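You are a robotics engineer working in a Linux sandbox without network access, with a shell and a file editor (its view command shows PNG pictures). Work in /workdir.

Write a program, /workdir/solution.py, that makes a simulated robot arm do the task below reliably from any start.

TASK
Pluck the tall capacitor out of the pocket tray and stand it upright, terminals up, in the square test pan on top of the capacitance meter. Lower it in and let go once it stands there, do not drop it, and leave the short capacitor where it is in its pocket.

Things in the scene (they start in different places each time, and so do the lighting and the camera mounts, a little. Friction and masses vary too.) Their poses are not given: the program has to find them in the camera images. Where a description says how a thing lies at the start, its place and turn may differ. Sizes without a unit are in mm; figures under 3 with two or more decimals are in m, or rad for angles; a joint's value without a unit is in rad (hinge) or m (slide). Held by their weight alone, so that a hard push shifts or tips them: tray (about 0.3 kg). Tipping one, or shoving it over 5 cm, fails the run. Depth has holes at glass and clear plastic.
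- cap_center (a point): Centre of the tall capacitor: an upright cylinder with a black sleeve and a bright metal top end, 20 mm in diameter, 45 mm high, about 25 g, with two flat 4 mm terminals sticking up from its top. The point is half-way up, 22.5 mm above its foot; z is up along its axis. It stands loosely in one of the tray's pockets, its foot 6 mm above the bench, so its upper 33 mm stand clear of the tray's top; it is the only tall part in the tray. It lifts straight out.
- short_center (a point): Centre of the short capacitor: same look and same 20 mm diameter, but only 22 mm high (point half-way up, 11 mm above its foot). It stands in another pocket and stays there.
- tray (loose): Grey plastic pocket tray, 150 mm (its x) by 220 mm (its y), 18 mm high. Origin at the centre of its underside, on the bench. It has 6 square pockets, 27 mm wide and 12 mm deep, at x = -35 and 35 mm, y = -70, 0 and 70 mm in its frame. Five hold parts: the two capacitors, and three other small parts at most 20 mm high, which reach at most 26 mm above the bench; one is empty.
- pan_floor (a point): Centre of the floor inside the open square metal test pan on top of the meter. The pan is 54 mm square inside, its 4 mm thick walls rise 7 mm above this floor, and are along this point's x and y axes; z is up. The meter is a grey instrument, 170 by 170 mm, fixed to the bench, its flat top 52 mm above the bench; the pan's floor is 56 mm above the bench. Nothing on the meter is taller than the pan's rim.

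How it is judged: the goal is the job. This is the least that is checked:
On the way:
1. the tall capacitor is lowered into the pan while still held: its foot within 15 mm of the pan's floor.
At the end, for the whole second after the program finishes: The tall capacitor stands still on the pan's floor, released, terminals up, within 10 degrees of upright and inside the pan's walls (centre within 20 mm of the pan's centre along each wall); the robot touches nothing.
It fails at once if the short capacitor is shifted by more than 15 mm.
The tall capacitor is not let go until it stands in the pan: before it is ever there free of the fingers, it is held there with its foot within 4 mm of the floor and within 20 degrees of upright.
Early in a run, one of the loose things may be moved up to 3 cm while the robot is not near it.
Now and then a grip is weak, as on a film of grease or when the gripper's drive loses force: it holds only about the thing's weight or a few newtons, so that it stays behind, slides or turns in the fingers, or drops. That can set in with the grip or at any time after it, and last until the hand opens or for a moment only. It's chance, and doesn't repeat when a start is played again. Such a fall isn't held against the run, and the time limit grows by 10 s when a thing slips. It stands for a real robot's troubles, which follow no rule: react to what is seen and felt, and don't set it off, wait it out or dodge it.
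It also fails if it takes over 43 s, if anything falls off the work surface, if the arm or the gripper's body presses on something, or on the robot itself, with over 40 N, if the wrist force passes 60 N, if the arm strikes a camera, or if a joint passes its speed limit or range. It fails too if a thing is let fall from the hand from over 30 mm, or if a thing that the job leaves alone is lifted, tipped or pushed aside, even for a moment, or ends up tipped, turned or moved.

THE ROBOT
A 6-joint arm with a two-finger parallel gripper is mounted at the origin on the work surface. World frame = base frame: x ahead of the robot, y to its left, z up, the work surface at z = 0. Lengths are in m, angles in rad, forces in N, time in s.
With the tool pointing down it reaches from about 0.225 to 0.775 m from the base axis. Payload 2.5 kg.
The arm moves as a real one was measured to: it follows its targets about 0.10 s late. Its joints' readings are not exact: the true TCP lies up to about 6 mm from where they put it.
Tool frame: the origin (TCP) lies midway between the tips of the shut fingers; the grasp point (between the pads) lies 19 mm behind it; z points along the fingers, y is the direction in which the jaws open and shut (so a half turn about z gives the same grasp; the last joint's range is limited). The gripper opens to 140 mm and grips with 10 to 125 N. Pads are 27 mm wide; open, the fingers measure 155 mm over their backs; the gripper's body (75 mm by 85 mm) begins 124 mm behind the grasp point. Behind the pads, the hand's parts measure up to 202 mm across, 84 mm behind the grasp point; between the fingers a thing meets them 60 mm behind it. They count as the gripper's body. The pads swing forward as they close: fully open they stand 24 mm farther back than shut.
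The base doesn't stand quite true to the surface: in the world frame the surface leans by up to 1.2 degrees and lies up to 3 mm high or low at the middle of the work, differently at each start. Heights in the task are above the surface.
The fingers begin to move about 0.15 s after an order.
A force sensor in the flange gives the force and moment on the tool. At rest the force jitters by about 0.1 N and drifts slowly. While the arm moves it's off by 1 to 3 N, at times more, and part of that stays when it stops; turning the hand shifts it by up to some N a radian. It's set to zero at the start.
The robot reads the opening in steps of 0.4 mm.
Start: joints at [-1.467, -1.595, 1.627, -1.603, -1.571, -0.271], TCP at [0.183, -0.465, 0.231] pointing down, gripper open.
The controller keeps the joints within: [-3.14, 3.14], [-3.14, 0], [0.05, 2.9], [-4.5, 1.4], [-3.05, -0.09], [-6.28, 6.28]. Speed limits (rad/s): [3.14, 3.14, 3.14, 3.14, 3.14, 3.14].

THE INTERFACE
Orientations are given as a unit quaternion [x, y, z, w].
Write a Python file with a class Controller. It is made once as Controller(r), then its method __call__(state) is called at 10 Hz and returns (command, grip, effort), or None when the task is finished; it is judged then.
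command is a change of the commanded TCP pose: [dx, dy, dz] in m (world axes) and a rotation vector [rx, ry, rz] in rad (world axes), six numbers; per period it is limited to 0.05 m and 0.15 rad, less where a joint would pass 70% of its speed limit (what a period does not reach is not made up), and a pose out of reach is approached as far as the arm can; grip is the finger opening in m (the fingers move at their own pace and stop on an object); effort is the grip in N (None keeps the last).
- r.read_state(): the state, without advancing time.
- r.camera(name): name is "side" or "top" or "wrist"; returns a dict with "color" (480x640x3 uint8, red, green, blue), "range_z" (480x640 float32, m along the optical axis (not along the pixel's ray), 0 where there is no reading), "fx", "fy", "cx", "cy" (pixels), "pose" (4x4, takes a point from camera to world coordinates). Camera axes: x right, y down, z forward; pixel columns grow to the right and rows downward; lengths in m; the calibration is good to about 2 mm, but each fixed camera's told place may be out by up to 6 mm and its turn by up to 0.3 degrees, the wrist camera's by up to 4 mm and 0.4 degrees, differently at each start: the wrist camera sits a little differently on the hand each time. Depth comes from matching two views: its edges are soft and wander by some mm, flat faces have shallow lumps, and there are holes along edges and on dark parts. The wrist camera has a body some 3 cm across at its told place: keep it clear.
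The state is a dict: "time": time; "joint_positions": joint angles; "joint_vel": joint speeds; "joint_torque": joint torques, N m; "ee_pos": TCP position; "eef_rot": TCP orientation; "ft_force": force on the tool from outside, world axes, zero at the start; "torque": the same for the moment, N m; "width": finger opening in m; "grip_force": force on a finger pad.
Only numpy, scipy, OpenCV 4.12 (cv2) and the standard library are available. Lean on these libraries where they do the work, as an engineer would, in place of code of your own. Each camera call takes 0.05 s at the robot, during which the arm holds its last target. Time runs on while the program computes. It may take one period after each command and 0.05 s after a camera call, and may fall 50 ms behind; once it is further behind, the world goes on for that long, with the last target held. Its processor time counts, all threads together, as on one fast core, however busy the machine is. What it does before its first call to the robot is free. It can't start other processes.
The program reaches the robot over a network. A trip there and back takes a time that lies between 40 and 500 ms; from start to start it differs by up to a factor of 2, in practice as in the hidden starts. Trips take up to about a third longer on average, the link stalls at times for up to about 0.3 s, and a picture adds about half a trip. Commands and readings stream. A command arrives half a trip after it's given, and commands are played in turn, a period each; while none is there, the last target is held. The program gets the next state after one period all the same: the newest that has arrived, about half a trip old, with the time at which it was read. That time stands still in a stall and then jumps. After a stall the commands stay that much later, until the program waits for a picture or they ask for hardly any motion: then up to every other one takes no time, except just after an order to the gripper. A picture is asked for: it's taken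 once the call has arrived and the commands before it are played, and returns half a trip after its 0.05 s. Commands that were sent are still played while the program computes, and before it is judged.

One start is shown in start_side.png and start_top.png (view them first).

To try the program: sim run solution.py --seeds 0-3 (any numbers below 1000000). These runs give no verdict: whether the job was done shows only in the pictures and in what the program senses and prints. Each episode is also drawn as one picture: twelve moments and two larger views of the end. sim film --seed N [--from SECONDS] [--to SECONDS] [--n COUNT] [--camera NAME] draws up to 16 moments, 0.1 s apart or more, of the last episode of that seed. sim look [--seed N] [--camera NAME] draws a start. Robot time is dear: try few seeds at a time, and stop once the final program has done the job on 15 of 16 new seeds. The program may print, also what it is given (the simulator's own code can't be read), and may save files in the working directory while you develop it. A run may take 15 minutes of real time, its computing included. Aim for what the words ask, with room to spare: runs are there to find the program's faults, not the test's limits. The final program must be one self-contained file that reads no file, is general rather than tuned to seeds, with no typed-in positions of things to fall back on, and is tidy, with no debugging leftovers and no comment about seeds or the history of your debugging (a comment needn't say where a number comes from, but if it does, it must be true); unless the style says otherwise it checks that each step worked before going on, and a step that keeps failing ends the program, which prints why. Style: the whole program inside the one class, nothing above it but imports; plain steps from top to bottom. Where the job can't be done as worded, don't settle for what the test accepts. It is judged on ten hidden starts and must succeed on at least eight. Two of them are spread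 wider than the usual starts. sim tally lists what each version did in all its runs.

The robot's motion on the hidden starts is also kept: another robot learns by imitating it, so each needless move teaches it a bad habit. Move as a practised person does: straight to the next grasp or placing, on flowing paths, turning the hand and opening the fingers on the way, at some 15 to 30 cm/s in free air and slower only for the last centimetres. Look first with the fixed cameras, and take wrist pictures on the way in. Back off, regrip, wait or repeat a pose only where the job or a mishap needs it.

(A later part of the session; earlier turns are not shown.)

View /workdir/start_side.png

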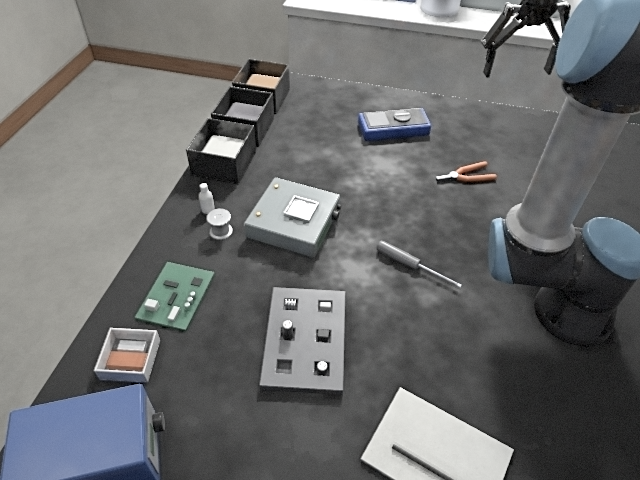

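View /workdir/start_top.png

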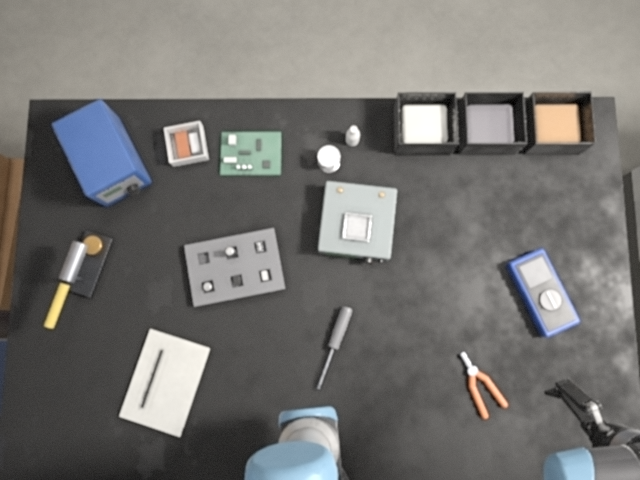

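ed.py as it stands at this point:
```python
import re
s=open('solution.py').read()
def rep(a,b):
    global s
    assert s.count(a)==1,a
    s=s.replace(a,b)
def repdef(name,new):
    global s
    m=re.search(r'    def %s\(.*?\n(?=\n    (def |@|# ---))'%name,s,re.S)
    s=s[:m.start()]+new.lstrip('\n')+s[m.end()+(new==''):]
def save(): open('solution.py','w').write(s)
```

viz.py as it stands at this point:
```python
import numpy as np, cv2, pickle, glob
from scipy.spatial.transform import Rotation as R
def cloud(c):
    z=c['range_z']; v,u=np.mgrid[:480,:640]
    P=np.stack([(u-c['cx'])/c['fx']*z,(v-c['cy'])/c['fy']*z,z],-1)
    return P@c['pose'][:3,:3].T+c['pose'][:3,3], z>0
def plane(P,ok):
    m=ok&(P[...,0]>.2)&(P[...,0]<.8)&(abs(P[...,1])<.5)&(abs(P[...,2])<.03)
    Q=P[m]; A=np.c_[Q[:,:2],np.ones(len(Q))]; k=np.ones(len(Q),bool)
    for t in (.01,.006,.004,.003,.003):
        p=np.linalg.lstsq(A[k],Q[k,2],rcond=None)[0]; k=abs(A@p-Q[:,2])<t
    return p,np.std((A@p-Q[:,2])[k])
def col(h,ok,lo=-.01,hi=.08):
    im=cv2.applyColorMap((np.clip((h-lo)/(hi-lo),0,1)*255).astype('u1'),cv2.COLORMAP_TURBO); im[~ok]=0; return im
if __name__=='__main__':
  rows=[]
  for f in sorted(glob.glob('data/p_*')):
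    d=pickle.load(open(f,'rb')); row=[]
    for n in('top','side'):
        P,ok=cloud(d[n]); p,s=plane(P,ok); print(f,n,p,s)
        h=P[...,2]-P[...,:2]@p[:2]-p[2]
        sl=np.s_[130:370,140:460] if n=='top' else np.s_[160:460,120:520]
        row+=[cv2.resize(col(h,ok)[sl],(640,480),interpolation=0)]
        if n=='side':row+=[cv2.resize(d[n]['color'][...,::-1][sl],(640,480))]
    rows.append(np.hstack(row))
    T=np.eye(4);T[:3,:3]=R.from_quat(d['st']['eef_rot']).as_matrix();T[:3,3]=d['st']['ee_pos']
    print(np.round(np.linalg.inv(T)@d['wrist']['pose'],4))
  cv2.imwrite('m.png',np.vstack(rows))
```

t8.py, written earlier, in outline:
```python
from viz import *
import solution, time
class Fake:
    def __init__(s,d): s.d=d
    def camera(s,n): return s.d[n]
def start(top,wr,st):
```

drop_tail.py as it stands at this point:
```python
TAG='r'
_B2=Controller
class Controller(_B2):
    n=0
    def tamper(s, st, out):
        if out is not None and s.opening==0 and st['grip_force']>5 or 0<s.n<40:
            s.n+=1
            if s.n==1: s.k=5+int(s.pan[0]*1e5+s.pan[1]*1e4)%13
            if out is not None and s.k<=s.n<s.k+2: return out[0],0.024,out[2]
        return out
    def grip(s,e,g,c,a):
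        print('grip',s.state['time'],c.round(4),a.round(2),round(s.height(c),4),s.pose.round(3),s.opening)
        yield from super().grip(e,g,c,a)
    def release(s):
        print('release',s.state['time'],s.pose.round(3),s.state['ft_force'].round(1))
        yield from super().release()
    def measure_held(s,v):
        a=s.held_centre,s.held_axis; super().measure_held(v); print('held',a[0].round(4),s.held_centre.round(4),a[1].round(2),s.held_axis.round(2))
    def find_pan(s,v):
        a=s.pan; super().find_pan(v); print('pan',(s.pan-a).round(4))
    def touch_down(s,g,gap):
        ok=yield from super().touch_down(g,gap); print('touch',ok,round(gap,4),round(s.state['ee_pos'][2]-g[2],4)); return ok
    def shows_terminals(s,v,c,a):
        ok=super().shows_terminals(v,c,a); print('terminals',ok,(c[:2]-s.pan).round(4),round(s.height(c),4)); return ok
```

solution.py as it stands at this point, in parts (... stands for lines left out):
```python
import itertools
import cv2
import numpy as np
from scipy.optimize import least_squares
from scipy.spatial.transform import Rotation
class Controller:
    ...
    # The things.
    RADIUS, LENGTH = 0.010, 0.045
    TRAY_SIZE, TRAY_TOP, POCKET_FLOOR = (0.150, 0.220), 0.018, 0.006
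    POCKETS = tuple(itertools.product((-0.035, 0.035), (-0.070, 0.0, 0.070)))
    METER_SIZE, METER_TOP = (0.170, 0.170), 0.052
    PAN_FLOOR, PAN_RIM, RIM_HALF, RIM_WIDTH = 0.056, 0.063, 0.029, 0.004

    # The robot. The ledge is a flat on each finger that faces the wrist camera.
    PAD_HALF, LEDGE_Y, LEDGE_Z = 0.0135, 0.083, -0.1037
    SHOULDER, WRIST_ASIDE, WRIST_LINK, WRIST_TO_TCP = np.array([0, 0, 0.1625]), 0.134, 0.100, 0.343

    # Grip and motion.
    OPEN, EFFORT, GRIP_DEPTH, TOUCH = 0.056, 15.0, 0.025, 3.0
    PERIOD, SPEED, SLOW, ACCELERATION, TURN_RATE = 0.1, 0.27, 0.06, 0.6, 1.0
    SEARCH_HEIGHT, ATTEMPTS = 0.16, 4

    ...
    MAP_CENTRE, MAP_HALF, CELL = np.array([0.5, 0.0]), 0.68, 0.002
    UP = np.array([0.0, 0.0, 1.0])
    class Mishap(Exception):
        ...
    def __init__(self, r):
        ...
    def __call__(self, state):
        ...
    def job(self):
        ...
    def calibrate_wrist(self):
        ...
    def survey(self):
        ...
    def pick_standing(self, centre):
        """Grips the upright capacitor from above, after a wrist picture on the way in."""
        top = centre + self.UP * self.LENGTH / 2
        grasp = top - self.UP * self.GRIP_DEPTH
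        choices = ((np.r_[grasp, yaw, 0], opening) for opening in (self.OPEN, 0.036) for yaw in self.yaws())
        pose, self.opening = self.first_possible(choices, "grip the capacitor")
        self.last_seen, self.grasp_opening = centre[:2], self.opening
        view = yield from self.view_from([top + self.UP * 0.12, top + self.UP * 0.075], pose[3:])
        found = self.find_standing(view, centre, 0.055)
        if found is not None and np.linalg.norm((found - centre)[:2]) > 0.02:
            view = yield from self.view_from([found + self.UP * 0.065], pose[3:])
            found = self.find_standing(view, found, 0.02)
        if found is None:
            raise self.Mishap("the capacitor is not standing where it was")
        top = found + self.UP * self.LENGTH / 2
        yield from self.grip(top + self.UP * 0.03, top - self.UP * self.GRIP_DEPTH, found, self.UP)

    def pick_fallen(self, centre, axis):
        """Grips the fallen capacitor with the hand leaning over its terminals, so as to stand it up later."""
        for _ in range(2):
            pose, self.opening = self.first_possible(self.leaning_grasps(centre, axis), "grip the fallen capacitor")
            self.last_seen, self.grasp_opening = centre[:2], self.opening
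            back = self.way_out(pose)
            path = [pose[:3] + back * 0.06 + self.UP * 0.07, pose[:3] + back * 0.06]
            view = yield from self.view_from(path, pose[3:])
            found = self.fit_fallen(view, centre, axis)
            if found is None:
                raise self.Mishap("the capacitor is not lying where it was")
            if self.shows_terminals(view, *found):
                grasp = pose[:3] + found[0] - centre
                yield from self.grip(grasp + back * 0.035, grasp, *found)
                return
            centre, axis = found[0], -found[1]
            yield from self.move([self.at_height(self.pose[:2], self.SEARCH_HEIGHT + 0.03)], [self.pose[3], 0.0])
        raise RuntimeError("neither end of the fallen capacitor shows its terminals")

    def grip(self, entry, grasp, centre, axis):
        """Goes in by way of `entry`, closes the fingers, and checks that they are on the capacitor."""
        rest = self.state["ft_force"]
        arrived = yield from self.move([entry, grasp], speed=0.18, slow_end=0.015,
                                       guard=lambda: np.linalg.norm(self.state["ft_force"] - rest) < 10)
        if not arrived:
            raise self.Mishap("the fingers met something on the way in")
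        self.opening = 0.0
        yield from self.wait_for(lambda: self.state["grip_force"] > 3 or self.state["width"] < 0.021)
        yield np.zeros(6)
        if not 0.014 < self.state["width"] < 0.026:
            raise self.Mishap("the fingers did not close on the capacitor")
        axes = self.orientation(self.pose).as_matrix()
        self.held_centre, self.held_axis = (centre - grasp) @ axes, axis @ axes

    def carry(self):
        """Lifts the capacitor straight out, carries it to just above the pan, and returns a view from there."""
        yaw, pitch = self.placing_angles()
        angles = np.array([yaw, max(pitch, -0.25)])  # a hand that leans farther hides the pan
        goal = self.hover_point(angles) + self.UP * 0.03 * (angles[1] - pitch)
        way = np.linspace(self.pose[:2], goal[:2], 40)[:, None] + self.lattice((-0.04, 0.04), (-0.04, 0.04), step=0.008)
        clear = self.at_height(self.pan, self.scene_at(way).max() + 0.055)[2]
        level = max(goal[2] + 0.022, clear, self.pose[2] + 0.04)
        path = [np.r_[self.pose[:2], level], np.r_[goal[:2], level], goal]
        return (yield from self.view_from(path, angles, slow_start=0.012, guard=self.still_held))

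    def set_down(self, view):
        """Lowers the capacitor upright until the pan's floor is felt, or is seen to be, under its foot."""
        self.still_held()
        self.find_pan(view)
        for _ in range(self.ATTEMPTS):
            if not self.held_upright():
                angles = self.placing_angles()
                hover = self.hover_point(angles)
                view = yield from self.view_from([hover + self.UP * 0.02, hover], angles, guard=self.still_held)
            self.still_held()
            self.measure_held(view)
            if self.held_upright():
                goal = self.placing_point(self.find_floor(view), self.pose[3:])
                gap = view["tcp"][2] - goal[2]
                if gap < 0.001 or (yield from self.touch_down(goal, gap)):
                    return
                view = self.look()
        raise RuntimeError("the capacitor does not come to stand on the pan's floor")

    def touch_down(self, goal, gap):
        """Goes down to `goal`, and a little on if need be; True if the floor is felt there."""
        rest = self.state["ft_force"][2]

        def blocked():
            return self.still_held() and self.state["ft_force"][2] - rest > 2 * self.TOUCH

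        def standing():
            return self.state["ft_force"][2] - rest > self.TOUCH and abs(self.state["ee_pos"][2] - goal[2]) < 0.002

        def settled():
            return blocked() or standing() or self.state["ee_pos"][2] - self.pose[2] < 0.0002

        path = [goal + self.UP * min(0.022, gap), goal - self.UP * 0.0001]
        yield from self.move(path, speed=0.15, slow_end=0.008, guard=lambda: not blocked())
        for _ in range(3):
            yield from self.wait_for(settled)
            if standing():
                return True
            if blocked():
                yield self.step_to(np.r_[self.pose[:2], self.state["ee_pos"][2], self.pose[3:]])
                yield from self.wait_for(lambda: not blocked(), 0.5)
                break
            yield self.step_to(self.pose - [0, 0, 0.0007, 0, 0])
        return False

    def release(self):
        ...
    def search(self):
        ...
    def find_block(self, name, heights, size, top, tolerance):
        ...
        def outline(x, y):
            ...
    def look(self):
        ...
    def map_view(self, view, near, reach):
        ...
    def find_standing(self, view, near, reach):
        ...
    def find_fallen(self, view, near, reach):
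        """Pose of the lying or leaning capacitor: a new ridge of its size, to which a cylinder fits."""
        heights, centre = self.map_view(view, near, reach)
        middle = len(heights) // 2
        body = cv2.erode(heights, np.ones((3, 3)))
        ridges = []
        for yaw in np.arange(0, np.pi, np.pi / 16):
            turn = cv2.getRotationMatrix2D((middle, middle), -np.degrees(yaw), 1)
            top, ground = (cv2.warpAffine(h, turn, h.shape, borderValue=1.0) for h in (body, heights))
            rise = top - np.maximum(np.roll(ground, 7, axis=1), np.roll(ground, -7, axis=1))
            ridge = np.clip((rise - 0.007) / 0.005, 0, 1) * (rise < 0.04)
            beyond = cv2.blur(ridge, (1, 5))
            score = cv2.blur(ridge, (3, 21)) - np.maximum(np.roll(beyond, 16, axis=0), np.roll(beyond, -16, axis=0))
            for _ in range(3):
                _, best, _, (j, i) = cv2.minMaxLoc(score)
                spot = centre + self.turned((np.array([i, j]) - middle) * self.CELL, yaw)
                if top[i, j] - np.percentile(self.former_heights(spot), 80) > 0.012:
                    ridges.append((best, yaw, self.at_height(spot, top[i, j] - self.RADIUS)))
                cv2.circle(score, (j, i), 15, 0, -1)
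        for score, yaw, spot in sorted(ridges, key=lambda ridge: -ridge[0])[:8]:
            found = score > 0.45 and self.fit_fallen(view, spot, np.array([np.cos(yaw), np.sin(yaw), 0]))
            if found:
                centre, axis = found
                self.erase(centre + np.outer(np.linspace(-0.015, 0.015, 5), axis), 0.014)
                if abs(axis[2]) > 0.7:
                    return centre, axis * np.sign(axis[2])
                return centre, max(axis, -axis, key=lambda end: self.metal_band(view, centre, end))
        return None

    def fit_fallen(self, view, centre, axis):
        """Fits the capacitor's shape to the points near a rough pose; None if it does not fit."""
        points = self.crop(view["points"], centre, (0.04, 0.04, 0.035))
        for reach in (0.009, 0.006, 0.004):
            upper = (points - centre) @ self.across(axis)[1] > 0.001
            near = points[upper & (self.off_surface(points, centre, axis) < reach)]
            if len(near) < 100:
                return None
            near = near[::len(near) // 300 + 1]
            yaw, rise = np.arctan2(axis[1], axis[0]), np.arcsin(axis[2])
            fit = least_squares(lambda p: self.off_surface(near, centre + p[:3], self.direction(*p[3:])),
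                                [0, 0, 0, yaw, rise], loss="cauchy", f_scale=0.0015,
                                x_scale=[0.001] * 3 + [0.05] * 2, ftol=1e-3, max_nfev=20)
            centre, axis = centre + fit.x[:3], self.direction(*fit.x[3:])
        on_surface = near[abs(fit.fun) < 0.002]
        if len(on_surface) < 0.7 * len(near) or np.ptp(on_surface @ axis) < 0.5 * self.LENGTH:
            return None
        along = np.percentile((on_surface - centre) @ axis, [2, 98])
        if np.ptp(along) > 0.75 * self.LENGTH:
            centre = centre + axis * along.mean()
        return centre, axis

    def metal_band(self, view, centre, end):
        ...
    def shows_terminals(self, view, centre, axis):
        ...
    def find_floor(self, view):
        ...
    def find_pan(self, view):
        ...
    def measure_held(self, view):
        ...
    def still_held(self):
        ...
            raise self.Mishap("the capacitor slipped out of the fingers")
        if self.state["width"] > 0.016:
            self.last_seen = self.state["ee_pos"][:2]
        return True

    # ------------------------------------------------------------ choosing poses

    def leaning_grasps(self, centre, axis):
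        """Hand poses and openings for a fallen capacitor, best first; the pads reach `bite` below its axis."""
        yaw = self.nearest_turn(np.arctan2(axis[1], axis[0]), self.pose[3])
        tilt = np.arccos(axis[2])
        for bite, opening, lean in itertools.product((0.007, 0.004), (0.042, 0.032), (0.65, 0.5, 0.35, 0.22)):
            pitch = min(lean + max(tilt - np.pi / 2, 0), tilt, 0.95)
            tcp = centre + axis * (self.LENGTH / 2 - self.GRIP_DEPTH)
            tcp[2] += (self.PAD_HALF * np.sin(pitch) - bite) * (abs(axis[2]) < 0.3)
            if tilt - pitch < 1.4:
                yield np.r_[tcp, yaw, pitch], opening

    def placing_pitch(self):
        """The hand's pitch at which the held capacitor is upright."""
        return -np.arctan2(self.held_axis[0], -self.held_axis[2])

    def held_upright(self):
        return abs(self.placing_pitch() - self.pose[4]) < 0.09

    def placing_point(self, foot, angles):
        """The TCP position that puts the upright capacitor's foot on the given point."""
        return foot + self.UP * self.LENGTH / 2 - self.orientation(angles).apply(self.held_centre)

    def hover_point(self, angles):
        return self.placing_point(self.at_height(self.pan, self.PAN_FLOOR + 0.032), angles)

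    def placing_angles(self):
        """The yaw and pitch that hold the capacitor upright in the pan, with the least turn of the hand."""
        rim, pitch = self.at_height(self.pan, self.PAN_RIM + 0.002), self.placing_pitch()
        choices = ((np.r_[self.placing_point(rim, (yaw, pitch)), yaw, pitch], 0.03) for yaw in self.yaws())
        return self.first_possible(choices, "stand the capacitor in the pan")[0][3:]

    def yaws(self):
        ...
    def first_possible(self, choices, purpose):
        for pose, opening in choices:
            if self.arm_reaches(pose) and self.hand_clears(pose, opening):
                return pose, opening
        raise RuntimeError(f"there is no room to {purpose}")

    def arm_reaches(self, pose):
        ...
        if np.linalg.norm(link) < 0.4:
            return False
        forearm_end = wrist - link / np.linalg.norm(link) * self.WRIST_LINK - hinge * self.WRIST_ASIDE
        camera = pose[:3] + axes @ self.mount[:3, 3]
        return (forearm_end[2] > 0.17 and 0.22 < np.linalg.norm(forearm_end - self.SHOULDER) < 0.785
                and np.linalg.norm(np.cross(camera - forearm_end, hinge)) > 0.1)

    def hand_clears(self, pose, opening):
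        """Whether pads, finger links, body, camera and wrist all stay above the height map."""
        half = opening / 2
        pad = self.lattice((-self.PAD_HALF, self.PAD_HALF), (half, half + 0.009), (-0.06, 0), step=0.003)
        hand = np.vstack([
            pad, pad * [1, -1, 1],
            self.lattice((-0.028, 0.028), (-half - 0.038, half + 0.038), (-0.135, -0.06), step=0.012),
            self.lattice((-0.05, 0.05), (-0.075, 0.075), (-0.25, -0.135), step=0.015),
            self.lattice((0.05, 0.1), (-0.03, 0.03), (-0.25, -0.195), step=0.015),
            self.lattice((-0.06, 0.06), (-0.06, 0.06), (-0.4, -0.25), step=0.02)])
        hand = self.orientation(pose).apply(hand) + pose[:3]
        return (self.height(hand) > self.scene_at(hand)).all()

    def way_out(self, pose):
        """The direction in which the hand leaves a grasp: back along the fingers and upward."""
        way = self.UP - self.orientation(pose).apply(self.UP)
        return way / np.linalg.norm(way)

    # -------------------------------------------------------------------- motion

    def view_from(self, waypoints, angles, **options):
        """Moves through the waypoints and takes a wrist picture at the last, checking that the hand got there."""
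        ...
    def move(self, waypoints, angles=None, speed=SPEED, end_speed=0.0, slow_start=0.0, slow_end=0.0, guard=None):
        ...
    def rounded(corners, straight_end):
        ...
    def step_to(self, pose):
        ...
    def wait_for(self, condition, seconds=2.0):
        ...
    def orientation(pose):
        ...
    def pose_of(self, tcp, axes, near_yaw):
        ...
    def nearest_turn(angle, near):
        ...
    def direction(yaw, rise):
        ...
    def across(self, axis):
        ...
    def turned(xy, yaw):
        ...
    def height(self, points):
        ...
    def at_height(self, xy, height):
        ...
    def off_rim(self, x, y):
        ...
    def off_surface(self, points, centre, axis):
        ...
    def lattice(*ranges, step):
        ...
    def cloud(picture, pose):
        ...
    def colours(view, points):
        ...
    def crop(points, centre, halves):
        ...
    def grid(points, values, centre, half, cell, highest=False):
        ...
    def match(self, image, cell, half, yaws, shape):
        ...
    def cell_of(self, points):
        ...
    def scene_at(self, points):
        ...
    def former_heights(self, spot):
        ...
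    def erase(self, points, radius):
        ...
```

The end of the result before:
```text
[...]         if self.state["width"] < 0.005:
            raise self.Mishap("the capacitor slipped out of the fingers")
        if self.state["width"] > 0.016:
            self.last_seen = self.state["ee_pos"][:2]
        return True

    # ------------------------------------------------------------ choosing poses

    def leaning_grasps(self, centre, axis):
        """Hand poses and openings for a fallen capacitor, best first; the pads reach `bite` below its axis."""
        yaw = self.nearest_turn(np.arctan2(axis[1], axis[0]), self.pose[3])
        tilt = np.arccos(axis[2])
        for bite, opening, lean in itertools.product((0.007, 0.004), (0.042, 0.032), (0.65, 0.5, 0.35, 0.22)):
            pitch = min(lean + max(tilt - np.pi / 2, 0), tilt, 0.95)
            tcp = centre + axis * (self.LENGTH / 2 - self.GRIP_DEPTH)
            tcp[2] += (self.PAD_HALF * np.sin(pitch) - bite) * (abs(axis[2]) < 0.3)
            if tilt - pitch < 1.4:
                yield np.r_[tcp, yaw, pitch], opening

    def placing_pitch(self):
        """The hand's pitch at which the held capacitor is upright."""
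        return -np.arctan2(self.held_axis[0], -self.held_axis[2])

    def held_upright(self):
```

```bash
cd /workdir; python3 - <<'E'
from ed import *
repdef('hover_point','''
    def hover_point(self, angles):
        """The TCP position over the pan, so low that a sliding capacitor lands before it leaves the pads."""
        return self.placing_point(self.at_height(self.pan, self.PAN_FLOOR + self.GRIP_DEPTH - 0.003), angles)
''')
rep("path = [goal + self.UP * min(0.022, gap), goal - self.UP * 0.0001]","path = [goal + self.UP * min(0.014, gap), goal - self.UP * 0.0001]")
rep("speed=0.15, slow_end=0.008,","speed=0.1, slow_end=0.005,")
rep("""        ridges = []
        for yaw in np.arange(0, np.pi, np.pi / 16):
""","""        ridges = []
        for yaw in np.arange(0, np.pi, np.pi / 16):
            # In the turned map, a ridge has lower ground on both sides and does not go on beyond its ends.
""")
rep("""        along = np.percentile((on_surface - centre) @ axis, [2, 98])
""","""        along = np.percentile((on_surface - centre) @ axis, [2, 98])  # the ends, if both are seen
""")
rep("    PAD_HALF, LEDGE_Y, LEDGE_Z = 0.0135, 0.083, -0.1037\n","    PAD_HALF, LEDGE_Y, LEDGE_Z = 0.0135, 0.083, -0.1037\n")
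rep("# The robot. The ledge is a flat on each finger that faces the wrist camera.","# The robot. The ledge is a flat on each open finger that faces the wrist camera (tool frame).")
save()
E
awk 'length>120' solution.py; sim run solution.py --seeds 100-107
```

```text
seed 100: ran (11.71 s, 0.07 s of it while the program computed)
  peaks (forces smoothed over 0.04 s; joint_speed as a share of its limit): {'wrist_N': 7.58, 'joint_speed': 0.22}
  printed:
    Done: the capacitor stands in the pan.
seed 101: ran (11.62 s, 0.05 s of it while the program computed)
  peaks (forces smoothed over 0.04 s; joint_speed as a share of its limit): {'wrist_N': 3.11, 'joint_speed': 0.17}
  printed:
    Done: the capacitor stands in the pan.
seed 102: ran (10.96 s, 0.05 s of it while the program computed)
  peaks (forces smoothed over 0.04 s; joint_speed as a share of its limit): {'wrist_N': 8.72, 'joint_speed': 0.25}
  printed:
    Done: the capacitor stands in the pan.
seed 103: ran (11.46 s, 0.07 s of it while the program computed)
  peaks (forces smoothed over 0.04 s; joint_speed as a share of its limit): {'wrist_N': 5.03, 'joint_speed': 0.18}
  printed:
    Done: the capacitor stands in the pan.
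seed 104: ran (11.06 s, 0.06 s of it while the program computed)
  peaks (forces smoothed over 0.04 s; joint_speed as a share of its limit): {'wrist_N': 6.83, 'joint_speed': 0.22}
  printed:
    Done: the capacitor stands in the pan.
seed 105: ran (12.02 s)
  peaks (forces smoothed over 0.04 s; joint_speed as a share of its limit): {'wrist_N': 3.18, 'joint_speed': 0.23}
  printed:
    Done: the capacitor stands in the pan.
seed 106: ran (11.36 s, 0.07 s of it while the program computed)
  peaks (forces smoothed over 0.04 s; joint_speed as a share of its limit): {'wrist_N': 7.82, 'joint_speed': 0.17}
  printed:
    Done: the capacitor stands in the pan.
seed 107: ran (10.77 s, 0.07 s of it while the program computed)
  peaks (forces smoothed over 0.04 s; joint_speed as a share of its limit): {'wrist_N': 7.75, 'joint_speed': 0.23}
  printed:
    Done: the capacitor stands in the pan.
seed 100 drawn, picture: /workdir/pics/film_38_100.png
seed 101 drawn, picture: /workdir/pics/film_38_101.png
seed 102 drawn, picture: /workdir/pics/film_38_102.png
seed 103 drawn, picture: /workdir/pics/film_38_103.png
seed 104 drawn, picture: /workdir/pics/film_38_104.png
seed 105 drawn, picture: /workdir/pics/film_38_105.png
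seed 106 drawn, picture: /workdir/pics/film_38_106.png
seed 107 drawn, picture: /workdir/pics/film_38_107.png
8 run
```

```bash
cd /workdir; cat > ends.py <<'E'
import cv2,numpy as np,glob,sys
r=[]
for s in range(int(sys.argv[1]),int(sys.argv[2])+1):
    im=cv2.imread(sorted(glob.glob(f'pics/film_*_{s}.png'))[-1])
    w=cv2.resize(im[675+130:675+330,200:400],(300,300),interpolation=2); cv2.putText(w,str(s),(5,20),0,.7,(0,0,255),2)
    r.append(np.hstack([w,cv2.resize(im[450:675,900:1200],(400,300)),cv2.resize(im[675+100:675+350,720:1080],(300,300))]))
cv2.imwrite('m.png',np.vstack([np.hstack(r[i:i+2]) for i in range(0,len(r),2)]))
E
python3 ends.py 100 107; sim tally | tail -4
```

View /workdir/m.png

```text
version 5, dev.py: 4 runs, on seeds 7-10; peak wrist force 7 N, highest fall 68 mm, largest shift of a thing to be left alone 0 mm
version 6, dev.py: 6 runs, on seeds 11-16; peak wrist force 16 N, highest fall 0 mm, largest shift of a thing to be left alone 0 mm
version 7, dev.py: 4 runs, on seeds 17-20; peak wrist force 6 N, highest fall 0 mm, largest shift of a thing to be left alone 0 mm
version 8, solution.py as it stands: 8 runs, on seeds 100-107; peak wrist force 9 N, highest fall 0 mm, largest shift of a thing to be left alone 0 mm
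```

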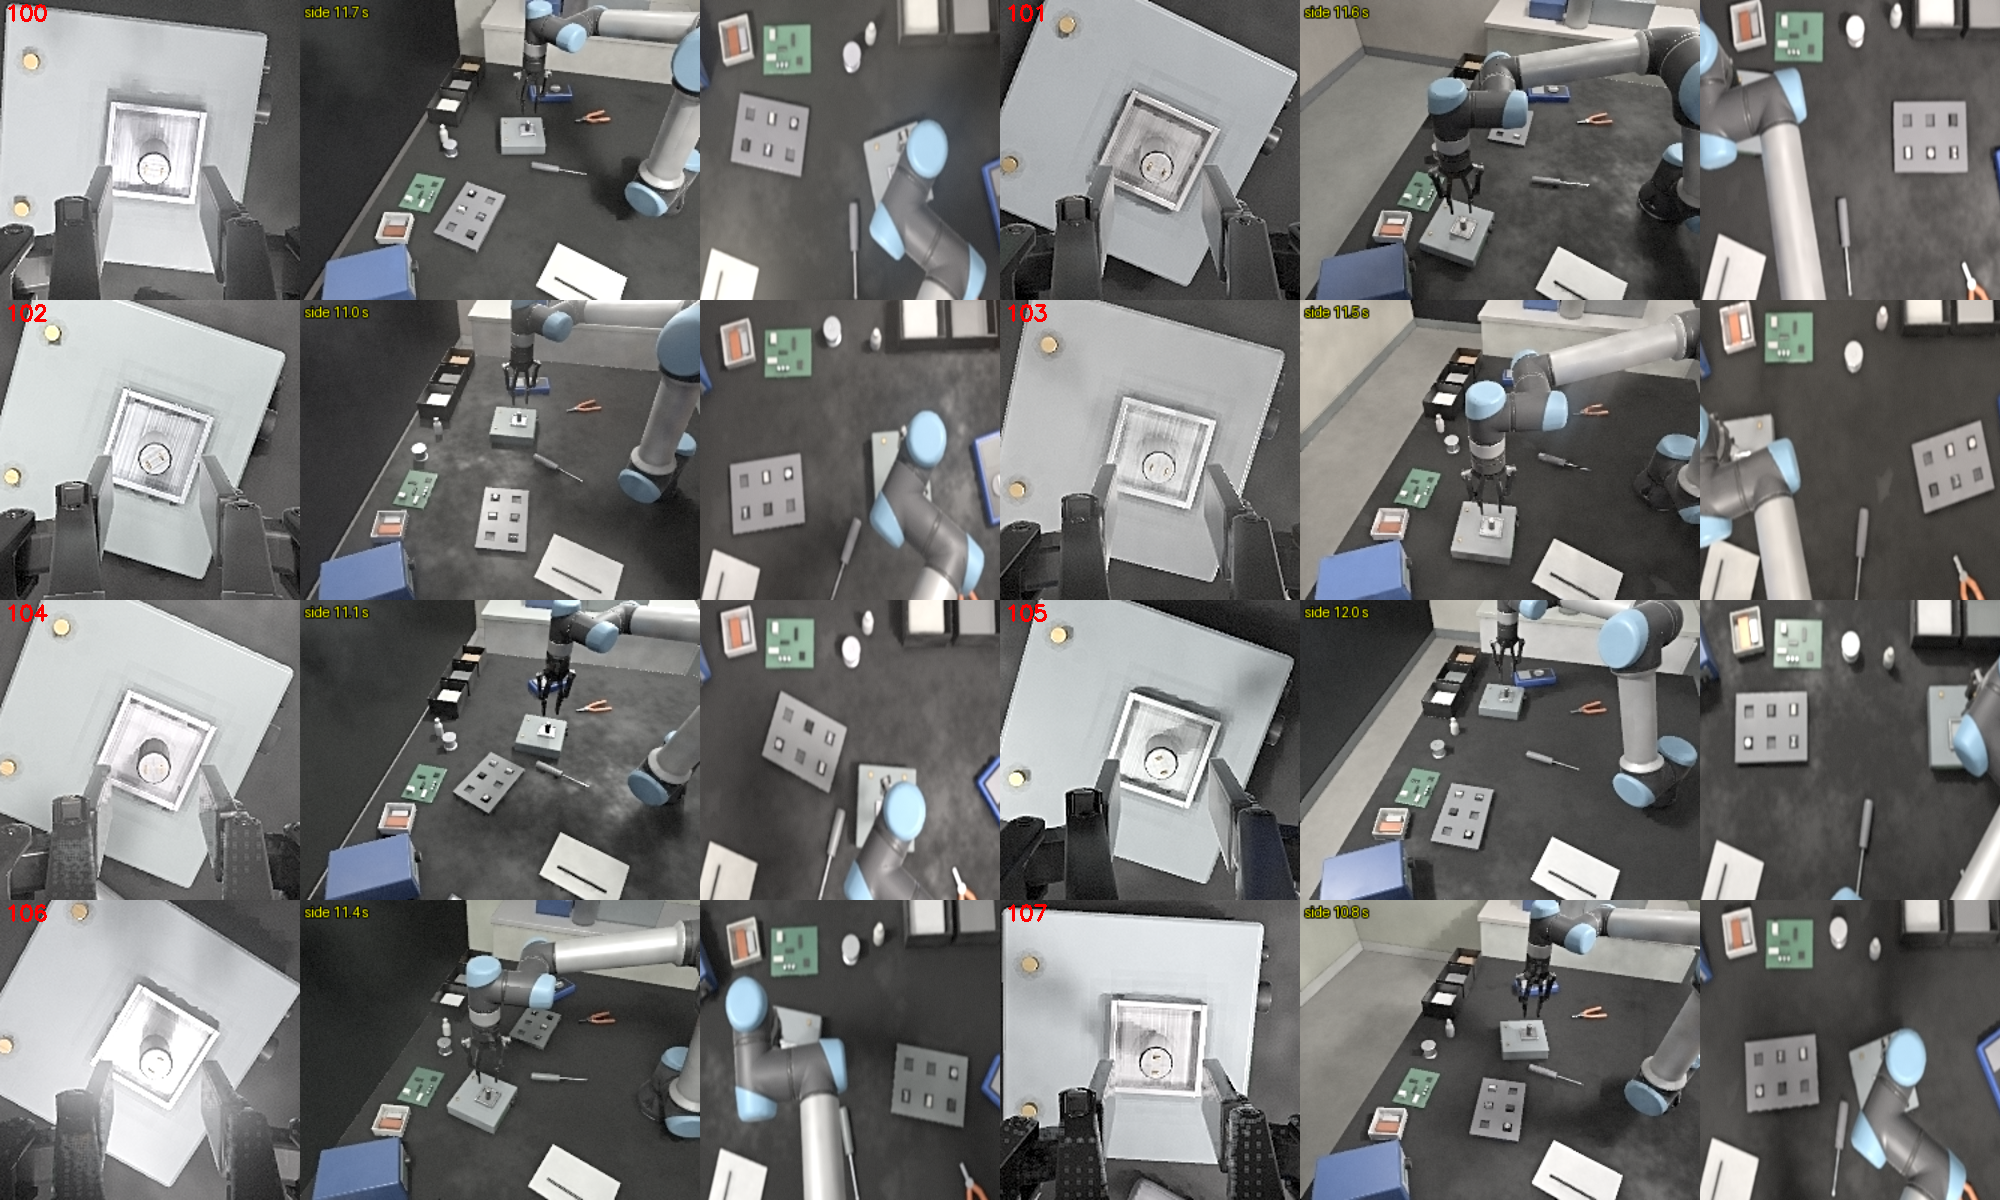

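```bash
cd /workdir; cat solution.py log_tail.py drop_tail.py > dev.py; sim run dev.py --seeds 21-24
```

```text
seed 21: ran (9.22 s, 0.17 s of it while the program computed)
  peaks (forces smoothed over 0.04 s; joint_speed as a share of its limit): {'wrist_N': 2.86, 'joint_speed': 0.2}
  printed:
    grip 3.6417 [0.5522 0.0305 0.0246] [0. 0. 1.] 0.028 [ 0.561  0.037  0.132 -1.196  0.   ] 0.056
    At 6.5 s: the capacitor slipped out of the fingers
    Stopped: there is no room to grip the fallen capacitor
    saved r_567_-194
seed 22: ran (16.09 s, 0.1 s of it while the program computed)
  peaks (forces smoothed over 0.04 s; joint_speed as a share of its limit): {'wrist_N': 4.55, 'joint_speed': 0.17}
  printed:
    grip 2.8917 [ 0.5871 -0.2906  0.0239] [0. 0. 1.] 0.0286 [ 0.586 -0.292  0.129 -1.196  0.   ] 0.056
    At 5.5 s: the capacitor slipped out of the fingers
    grip 7.875 [ 0.587  -0.2913  0.024 ] [0. 0. 1.] 0.0288 [ 0.587 -0.29   0.121 -1.196  0.   ] 0.056
    pan [0.003 0.006]
    held [ 0.      0.     -0.0025] [-0.0015 -0.     -0.0029] [ 0.  0. -1.] [-0.03 -0.   -1.  ]
    touch True 0.0281 0.0003
    release 13.4167 [ 0.563  0.279  0.068 -1.196  0.   ] [-0.8  0.4  4.8]
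    terminals True [ 0.001  -0.0005] 0.0778
    Done: the capacitor stands in the pan.
    saved r_562_280
seed 23: ran (20.83 s, 0.29 s of it while the program computed)
  peaks (forces smoothed over 0.04 s; joint_speed as a share of its limit): {'wrist_N': 51.53, 'joint_speed': 0.39}
  printed:
    grip 3.875 [0.534  0.1904 0.0235] [0. 0. 1.] 0.029 [ 0.54   0.184  0.127 -1.196  0.   ] 0.056
    At 7.7 s: the capacitor slipped out of the fingers
    terminals True [-0.0299  0.1341] 0.0096
    grip 11.25 [ 0.4701 -0.0599  0.0079] [-0.86 -0.5   0.  ] 0.0096 [ 0.465 -0.062  0.063 -2.661  0.22 ] 0.042
    At 13.2 s: the capacitor slipped out of the fingers
    terminals True [-0.0297  0.1346] 0.01
    grip 15.4583 [ 0.4703 -0.0594  0.0085] [-0.9  -0.44  0.01] 0.01 [ 0.457 -0.064  0.065 -2.711  0.512] 0.032
    At 16.1 s: the fingers met something on the way in
    terminals True [-0.0302  0.1341] 0.0099
    grip 18.7417 [ 0.4698 -0.0599  0.0084] [-0.89 -0.45 -0.01] 0.0099 [ 0.457 -0.064  0.064 -2.777  0.512] 0.032
    At 19.4 s: the fingers met something on the way in
    Stopped: no success in 4 attempts
    saved r_500_-194
seed 24: ran (20.4 s, 0.17 s of it while the program computed)
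  peaks (forces smoothed over 0.04 s; joint_speed as a share of its limit): {'wrist_N': 5.47, 'joint_speed': 0.51}
  printed:
    grip 2.4667 [ 0.4828 -0.2648  0.0198] [0. 0. 1.] 0.0288 [ 0.477 -0.259  0.117 -1.196  0.   ] 0.056
    At 5.8 s: the capacitor slipped out of the fingers
    terminals True [-0.0208 -0.3253] 0.01
    grip 9.725 [ 0.5382 -0.0513  0.0059] [0.68 0.73 0.01] 0.01 [ 0.55  -0.039  0.063  0.824  0.65 ] 0.042
    pan [ 0.003  -0.0015]
    held [ 0.0026  0.     -0.0006] [-0.0007  0.      0.0017] [ 0.79  0.01 -0.61] [ 0.79  0.   -0.61]
    touch True 0.0164 0.0001
    release 17.8833 [ 0.561  0.272  0.082  0.824 -0.914] [ 2.4 -4.   1.9]
    terminals True [-0.0019 -0.0024] 0.0784
    Done: the capacitor stands in the pan.
    saved r_562_272
seed 21 drawn, picture: /workdir/pics/film_42_21.png
seed 22 drawn, picture: /workdir/pics/film_42_22.png
seed 23 drawn, picture: /workdir/pics/film_42_23.png
seed 24 drawn, picture: /workdir/pics/film_42_24.png
4 run
```

```bash
cd /workdir; python3 - <<'E'
from viz import *
np.set_printoptions(precision=4,suppress=True,linewidth=200)
r=[]
log,pics=pickle.load(open('data/r_567_-194.pkl','rb')); ps=[pics[3]]
log,pics=pickle.load(open('data/r_500_-194.pkl','rb')); ps+=pics[3:7]
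for p in ps:
    P,ok=cloud(p[1]); sl=np.s_[100:380,180:460]
    r.append(cv2.resize(np.vstack([p[1]['color'][...,::-1][sl],col(P[...,2],ok)[sl]]),(400,800),interpolation=2))
cv2.imwrite('m.png',np.hstack(r))
for st,p,o in log:
    if o is not None and (11.8<st['time']<13.4 or 15.6<st['time']<16.7): print(f"{st['time']:.2f}",st['ee_pos'],p[:3],st['ft_force'].round(1),round(st['width'],4),round(st['grip_force'],1),o[1])
log,pics=pickle.load(open('data/r_562_272.pkl','rb'))
print()
for st,p,o in log:
    if o is not None and (16.4<st['time']<18.4): print(f"{st['time']:.2f}",st['ee_pos'],p[:3],st['ft_force'].round(1),round(st['width'],4),round(st['grip_force'],1),o[1])
E
```

View /workdir/m.png

```text
11.85 [ 0.4702 -0.0597  0.024 ] [ 0.472  -0.0589  0.0066] [-3.2 -7.7  0.3] 0.042 0.0 0.042
11.95 [ 0.4709 -0.0593  0.0165] [ 0.4723 -0.0587  0.0039] [-3.9 -7.6  0.1] 0.042 0.0 0.042
12.05 [ 0.4718 -0.0589  0.0108] [ 0.4723 -0.0587  0.0039] [-4.1 -3.8  4.2] 0.042 1.9 0.0
12.15 [ 0.4724 -0.0585  0.0064] [ 0.4723 -0.0587  0.0039] [-4.  -3.2  5.6] 0.042 2.4 0.0
12.24 [ 0.4727 -0.0584  0.0046] [ 0.4723 -0.0587  0.0039] [-4.  -2.7  6.3] 0.042 2.7 0.0
12.35 [ 0.4724 -0.0586  0.004 ] [ 0.4723 -0.0587  0.0039] [-3.9 -7.4 -0. ] 0.028 0.0 0.0
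12.44 [ 0.4723 -0.0587  0.0039] [ 0.4723 -0.0587  0.0039] [-5.2 -7.2  3.2] 0.0185 18.2 0.0
12.55 [ 0.4723 -0.0587  0.0039] [ 0.4723 -0.0587  0.0066] [-4.9 -7.1  3.1] 0.0185 18.2 0.0
12.65 [ 0.4724 -0.0587  0.0039] [ 0.4723 -0.0587  0.0124] [-3.1 -7.4  0.2] 0.0193 10.4 0.0
12.75 [ 0.4722 -0.0587  0.0048] [ 0.4723 -0.0587  0.0188] [-3.8 -7.3 -0. ] 0.02 0.9 0.0
12.78 [ 0.4722 -0.0587  0.0057] [ 0.4723 -0.0587  0.03  ] [-3.9 -7.9 -0.4] 0.02 0.7 0.0
12.78 [ 0.4722 -0.0587  0.0057] [ 0.4723 -0.0587  0.0467] [-3.9 -7.9 -0.4] 0.02 0.7 0.0
13.05 [ 0.4725 -0.0588  0.0183] [ 0.4723 -0.0587  0.0642] [-4.1 -7.3  0.6] 0.0144 0.7 0.0
13.15 [ 0.4721 -0.0586  0.0228] [ 0.4723 -0.0587  0.0667] [-4.  -7.8 -1.2] 0.0019 0.0 0.042
13.25 [ 0.4721 -0.0588  0.035 ] [ 0.4723 -0.0587  0.0742] [-4.6 -8.3 -1. ] 0.0 0.0 0.042
13.34 [ 0.4723 -0.0589  0.05  ] [ 0.4723 -0.0587  0.0868] [-3.9 -8.2  1.3] 0.0 0.0 0.042
15.66 [ 0.4579 -0.0642  0.0635] [ 0.4645 -0.0619  0.0415] [-4.4 -7.4  0.3] 0.0321 0.0 0.032
15.76 [ 0.4594 -0.0638  0.0589] [ 0.4676 -0.0606  0.0291] [-4.5 -7.8  1. ] 0.0321 0.0 0.032
15.86 [ 0.4624 -0.063   0.0494] [ 0.4694 -0.0598  0.0217] [-3.4 -7.3  0.9] 0.0321 0.0 0.032
15.96 [ 0.4657 -0.0616  0.0371] [ 0.4707 -0.0592  0.0162] [-4.5 -6.9  0.6] 0.0321 0.0 0.032
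16.06 [ 0.4681 -0.0602  0.0268] [ 0.472  -0.0586  0.0108] [-6.  -5.4  3.5] 0.0321 1.7 0.032
16.15 [ 0.4705 -0.0592  0.0214] [ 0.472  -0.0586  0.0136] [-17.5   4.   32.7] 0.0321 13.2 0.032
16.26 [ 0.4731 -0.0576  0.0164] [ 0.472  -0.0586  0.0222] [-12.4  15.1  39.1] 0.0318 16.0 0.032
16.34 [ 0.474  -0.0571  0.0145] [ 0.472  -0.0586  0.0364] [-11.1  14.3  38.3] 0.0318 15.6 0.032
16.46 [ 0.4729 -0.0568  0.017 ] [ 0.472  -0.0586  0.0562] [ 8.4  6.3 -6.6] 0.0321 6.4 0.032
16.56 [ 0.4717 -0.058   0.0251] [ 0.472  -0.0586  0.0748] [-3.9 -8.1 -1.3] 0.0321 0.0 0.032
16.66 [ 0.4716 -0.0588  0.0398] [ 0.4719 -0.0586  0.0913] [-4.6 -8.1 -2.6] 0.0321 0.0 0.032

16.51 [0.5614 0.2719 0.0825] [0.5614 0.2718 0.0823] [ 2.5 -3.5  0.1] 0.0185 17.6 0.0
16.61 [0.5614 0.2719 0.0825] [0.5614 0.2718 0.0823] [ 2.4 -3.8  0.1] 0.0185 17.6 0.0
16.70 [0.5614 0.2719 0.0825] [0.5614 0.2718 0.0823] [ 2.2 -3.6  0.5] 0.0185 17.6 0.0
16.78 [0.5614 0.2719 0.0825] [0.5614 0.2718 0.0823] [ 2.2 -3.4  0.2] 0.0185 17.6 0.0
16.90 [0.5614 0.2719 0.0825] [0.5614 0.2718 0.0823] [ 2.3 -3.6  0. ] 0.0185 17.6 0.0
17.00 [0.5614 0.2719 0.0825] [0.5614 0.2718 0.0823] [ 2.3 -3.6  0.2] 0.0185 17.6 0.0
17.11 [0.5614 0.2719 0.0825] [0.5614 0.2718 0.0823] [ 2.4 -3.6  0.1] 0.0185 17.6 0.0
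17.21 [0.5614 0.2719 0.0825] [0.5614 0.2718 0.0823] [ 2.2 -3.4  0.1] 0.0185 17.6 0.0
17.30 [0.5614 0.2719 0.0826] [0.5614 0.2718 0.0823] [ 2.3 -3.6  0. ] 0.0185 17.6 0.0
17.40 [0.5614 0.2719 0.0825] [0.5614 0.2718 0.0823] [ 2.1 -3.5  0.4] 0.0185 17.6 0.0
17.50 [0.5614 0.2719 0.0825] [0.5614 0.2718 0.0823] [ 2.4 -3.8  0.2] 0.0185 17.6 0.0
17.60 [0.5614 0.2719 0.0825] [0.5614 0.2718 0.0823] [ 2.2 -3.5 -0.1] 0.0185 17.6 0.0
17.70 [0.5614 0.2719 0.0825] [0.5614 0.2718 0.0816] [ 2.3 -3.5  0.3] 0.0185 17.6 0.0
17.80 [0.5614 0.2719 0.0825] [0.5614 0.2718 0.0816] [ 2.3 -3.4  0.3] 0.0185 17.6 0.0
17.88 [0.5615 0.2719 0.0825] [0.5614 0.2718 0.0816] [ 2.4 -4.   1.9] 0.0185 17.7 0.042
18.00 [0.5616 0.2719 0.0824] [0.5614 0.2718 0.0816] [ 1.8 -4.2  4.2] 0.0185 17.8 0.042
18.10 [0.5616 0.272  0.0824] [0.5614 0.2718 0.0816] [ 1.9 -4.3  4.3] 0.0185 17.8 0.042
18.19 [0.5614 0.2718 0.0819] [0.5606 0.271  0.0837] [ 2.5 -3.4 -1.3] 0.0306 0.0 0.042
18.30 [0.5614 0.2718 0.0817] [0.5585 0.2687 0.0901] [ 2.8 -3.2 -1.1] 0.042 0.0 0.042
```

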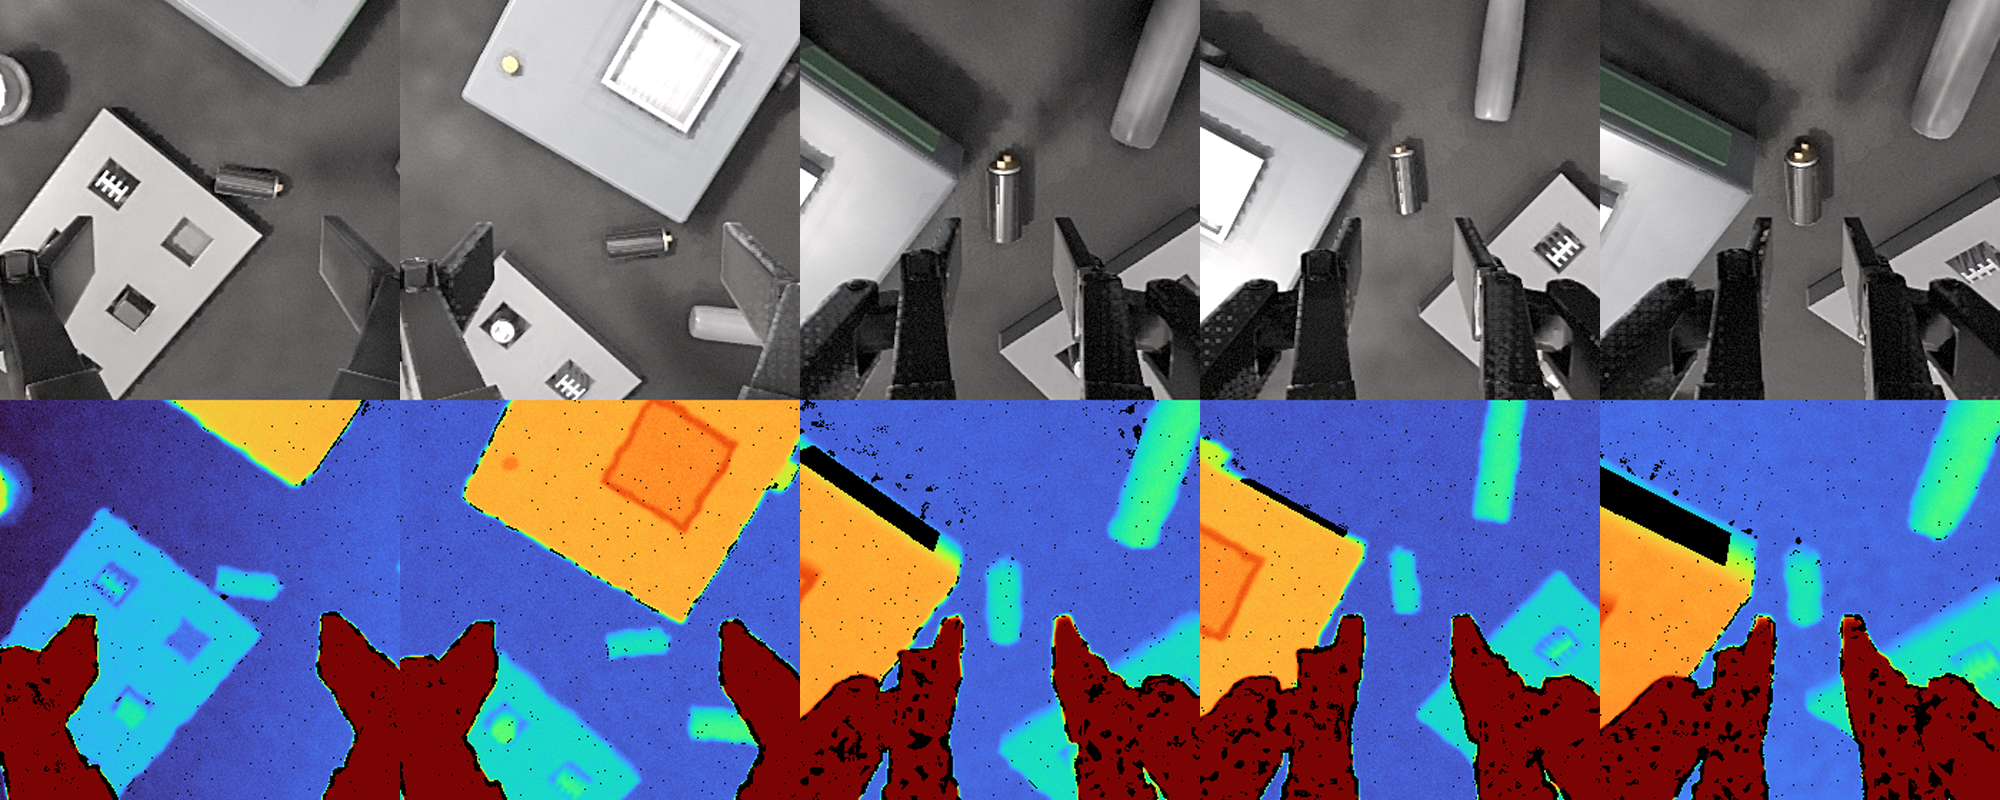

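```bash
cd /workdir; python3 - <<'E'
from ed import *
repdef('leaning_grasps','''
    def leaning_grasps(self, centre, axis):
        """Hand poses and openings for a fallen capacitor, best first.

        The pads reach `bite` below its axis, and move `shift` towards the terminals if the foot is hemmed in.
        """
        yaw = self.nearest_turn(np.arctan2(axis[1], axis[0]), self.pose[3])
        tilt = np.arccos(axis[2])
        for lean, bite, shift, opening in itertools.product(
                (0.65, 0.5, 0.35, 0.22), (0.007, 0.004), (0, 0.006, 0.012), (0.042, 0.032)):
            pitch = min(lean + max(tilt - np.pi / 2, 0), tilt, 0.95)
            tcp = centre + axis * (self.LENGTH / 2 - self.GRIP_DEPTH + shift)
            tcp[2] += (self.PAD_HALF * np.sin(pitch) - bite) * (abs(axis[2]) < 0.3)
            if tilt - pitch < 1.4:
                yield np.r_[tcp, yaw, pitch], opening
''')
repdef('hand_clears','''
    def hand_clears(self, pose, opening):
        """Whether pads, finger links, body, camera and wrist stay above the height map, there and on the way in."""
        half = opening / 2
        pad = np.vstack([
            self.lattice((-self.PAD_HALF, self.PAD_HALF), (half, half + 0.011), (-0.015, 0), step=0.003),
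            self.lattice((-0.018, 0.018), (half, half + 0.013), (-0.06, -0.015), step=0.004)])
        hand = np.vstack([
            pad, pad * [1, -1, 1],
            self.lattice((-0.028, 0.028), (-half - 0.038, half + 0.038), (-0.135, -0.06), step=0.012),
            self.lattice((-0.05, 0.05), (-0.075, 0.075), (-0.25, -0.135), step=0.015),
            self.lattice((0.05, 0.1), (-0.03, 0.03), (-0.25, -0.195), step=0.015),
            self.lattice((-0.06, 0.06), (-0.06, 0.06), (-0.4, -0.25), step=0.02)])
        hand = self.orientation(pose).apply(hand) + pose[:3]
        swept = (hand + self.way_out(pose) * back for back in (0, 0.015, 0.03, 0.045))
        return all((self.height(points) > self.scene_at(points)).all() for points in swept)
''')
rep("""yield from self.wait_for(settled)""","""yield from self.wait_for(settled, 0.8)""")
rep("self.pose[2] < 0.0002","self.pose[2] < 0.0004")
rep("[0, 0, 0.0007, 0, 0]","[0, 0, 0.0006, 0, 0]")
rep("def grip(self, entry, grasp, centre, axis):","def grip(self, entry, grasp, centre, axis, slow_end):")
rep("speed=0.18, slow_end=0.015,","speed=0.18, slow_end=slow_end,")
rep("top - self.UP * self.GRIP_DEPTH, found, self.UP)","top - self.UP * self.GRIP_DEPTH, found, self.UP, slow_end=0.015)")
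rep("grasp, *found)","grasp, *found, slow_end=0.045)")
save()
E
sed -i 's/def grip(s,e,g,c,a):/def grip(s,e,g,c,a,**k):/; s/super().grip(e,g,c,a)/super().grip(e,g,c,a,**k)/' drop_tail.py
awk 'length>120' solution.py
cat > t15.py <<'E'
from t8 import *
for f in sorted(glob.glob('data/d_*')+glob.glob('data/r_*')):
    log,pics=pickle.load(open(f,'rb')); i=0 if 'd_' in f else 1
    c,d,cen=start(pics[i][1],pics[1-i][1],log[0][0]); Fake.read_state=lambda s:log[0][0]
    assert c.hand_clears(np.r_[cen-[0,0,.0025],c.pose[3:]],c.OPEN)
    d['wrist']=pics[2][1]; v=c.look(); x=c.find_standing(v,cen,.055)
    d['wrist']=pics[-1 if i==0 else 3][1]; v=c.look(); s=c.find_standing(v,v['tcp'],.2)
    if s is not None: print(f,'standing',c.hand_clears(np.r_[s-[0,0,.0025],c.pose[3:]],c.OPEN)); continue
    ce,a=c.find_fallen(v,v['tcp'],.2); t=time.process_time()
    try:
        pose,op=c.first_possible(c.leaning_grasps(ce,a),'grip'); o=f'pitch {pose[4]:.2f} open {op} along {(pose[:3]-ce)@a:.4f} dz {pose[2]-ce[2]:.4f} '
        ax=c.orientation(pose).as_matrix(); c.pose=pose; c.held_centre,c.held_axis=(ce-pose[:3])@ax,a@ax; o+=str(c.placing_angles())
    except RuntimeError as e: o=str(e)
    print(f,o,round(time.process_time()-t,2))
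for f in sorted(glob.glob('data/n_*')):
    log,pics=pickle.load(open(f,'rb')); c,d,cen=start(pics[1][1],pics[0][1],log[0][0])
    c.held_centre,c.held_axis=np.array([0,0,-.0025]),np.array([0,0,-1.])
    print(f,c.hand_clears(np.r_[cen-[0,0,.0025],c.pose[3:]],c.OPEN),c.placing_angles())
E
python3 t15.py | grep -v survey
```

```text
data/d_434_261.pkl there is no room to grip 0.02
data/d_494_-246.pkl pitch 0.52 open 0.042 along -0.0025 dz -0.0003 [ 1.6106 -1.0708] 0.0
data/d_503_237.pkl pitch 0.65 open 0.042 along 0.0035 dz 0.0012 [ 1.0722 -0.9196] 0.01
data/d_509_-237.pkl pitch 0.67 open 0.032 along -0.0025 dz 0.0014 [-2.9429 -0.9208] 0.01
data/d_536_321.pkl pitch 0.69 open 0.042 along -0.0026 dz 0.0017 [-0.8484 -0.9208] 0.01
data/d_608_-195.pkl pitch 0.50 open 0.042 along -0.0025 dz -0.0005 [ 0.0362 -1.0708] 0.01
data/r_495_-239.pkl pitch 0.77 open 0.042 along -0.0025 dz 0.0013 [-4.5201 -1.3508] 0.02
data/r_497_231.pkl pitch 0.65 open 0.042 along -0.0025 dz 0.0012 [-3.7029 -0.9198] 0.0
data/r_500_-194.pkl there is no room to grip 0.07
data/r_503_237.pkl pitch 0.65 open 0.042 along 0.0035 dz 0.0012 [ 0.8569 -0.9047] 0.0
data/r_504_243.pkl pitch 0.69 open 0.042 along -0.0026 dz 0.0017 [-0.888  -0.9208] 0.01
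data/r_510_-231.pkl standing True
data/r_535_320.pkl pitch 0.65 open 0.042 along -0.0025 dz 0.0011 [ 1.3236 -0.8883] 0.0
data/r_562_272.pkl pitch 0.65 open 0.042 along -0.0025 dz 0.0011 [ 0.8243 -0.8888] 0.0
data/r_562_280.pkl standing True
data/r_567_-194.pkl pitch 0.50 open 0.032 along 0.0096 dz 0.0029 [-1.6509 -1.0262] 0.05
data/r_610_-140.pkl pitch 0.65 open 0.042 along -0.0025 dz 0.0012 [-1.583  -0.9171] 0.01
data/r_615_-260.pkl pitch 0.65 open 0.042 along -0.0025 dz 0.0011 [-1.7397 -0.9103] 0.01
data/n_446_-200.pkl True [-1.196 -0.   ]
data/n_449_166.pkl True [-1.196 -0.   ]
data/n_463_208.pkl True [-1.196 -0.   ]
data/n_496_-120.pkl True [-1.196 -0.   ]
data/n_504_226.pkl True [-1.196 -0.   ]
data/n_538_252.pkl True [-1.196 -0.   ]
data/n_540_338.pkl True [-1.196 -0.   ]
data/n_575_173.pkl True [-1.196 -0.   ]
data/n_579_304.pkl True [-1.196 -0.   ]
data/n_600_-126.pkl True [-1.196 -0.   ]
```

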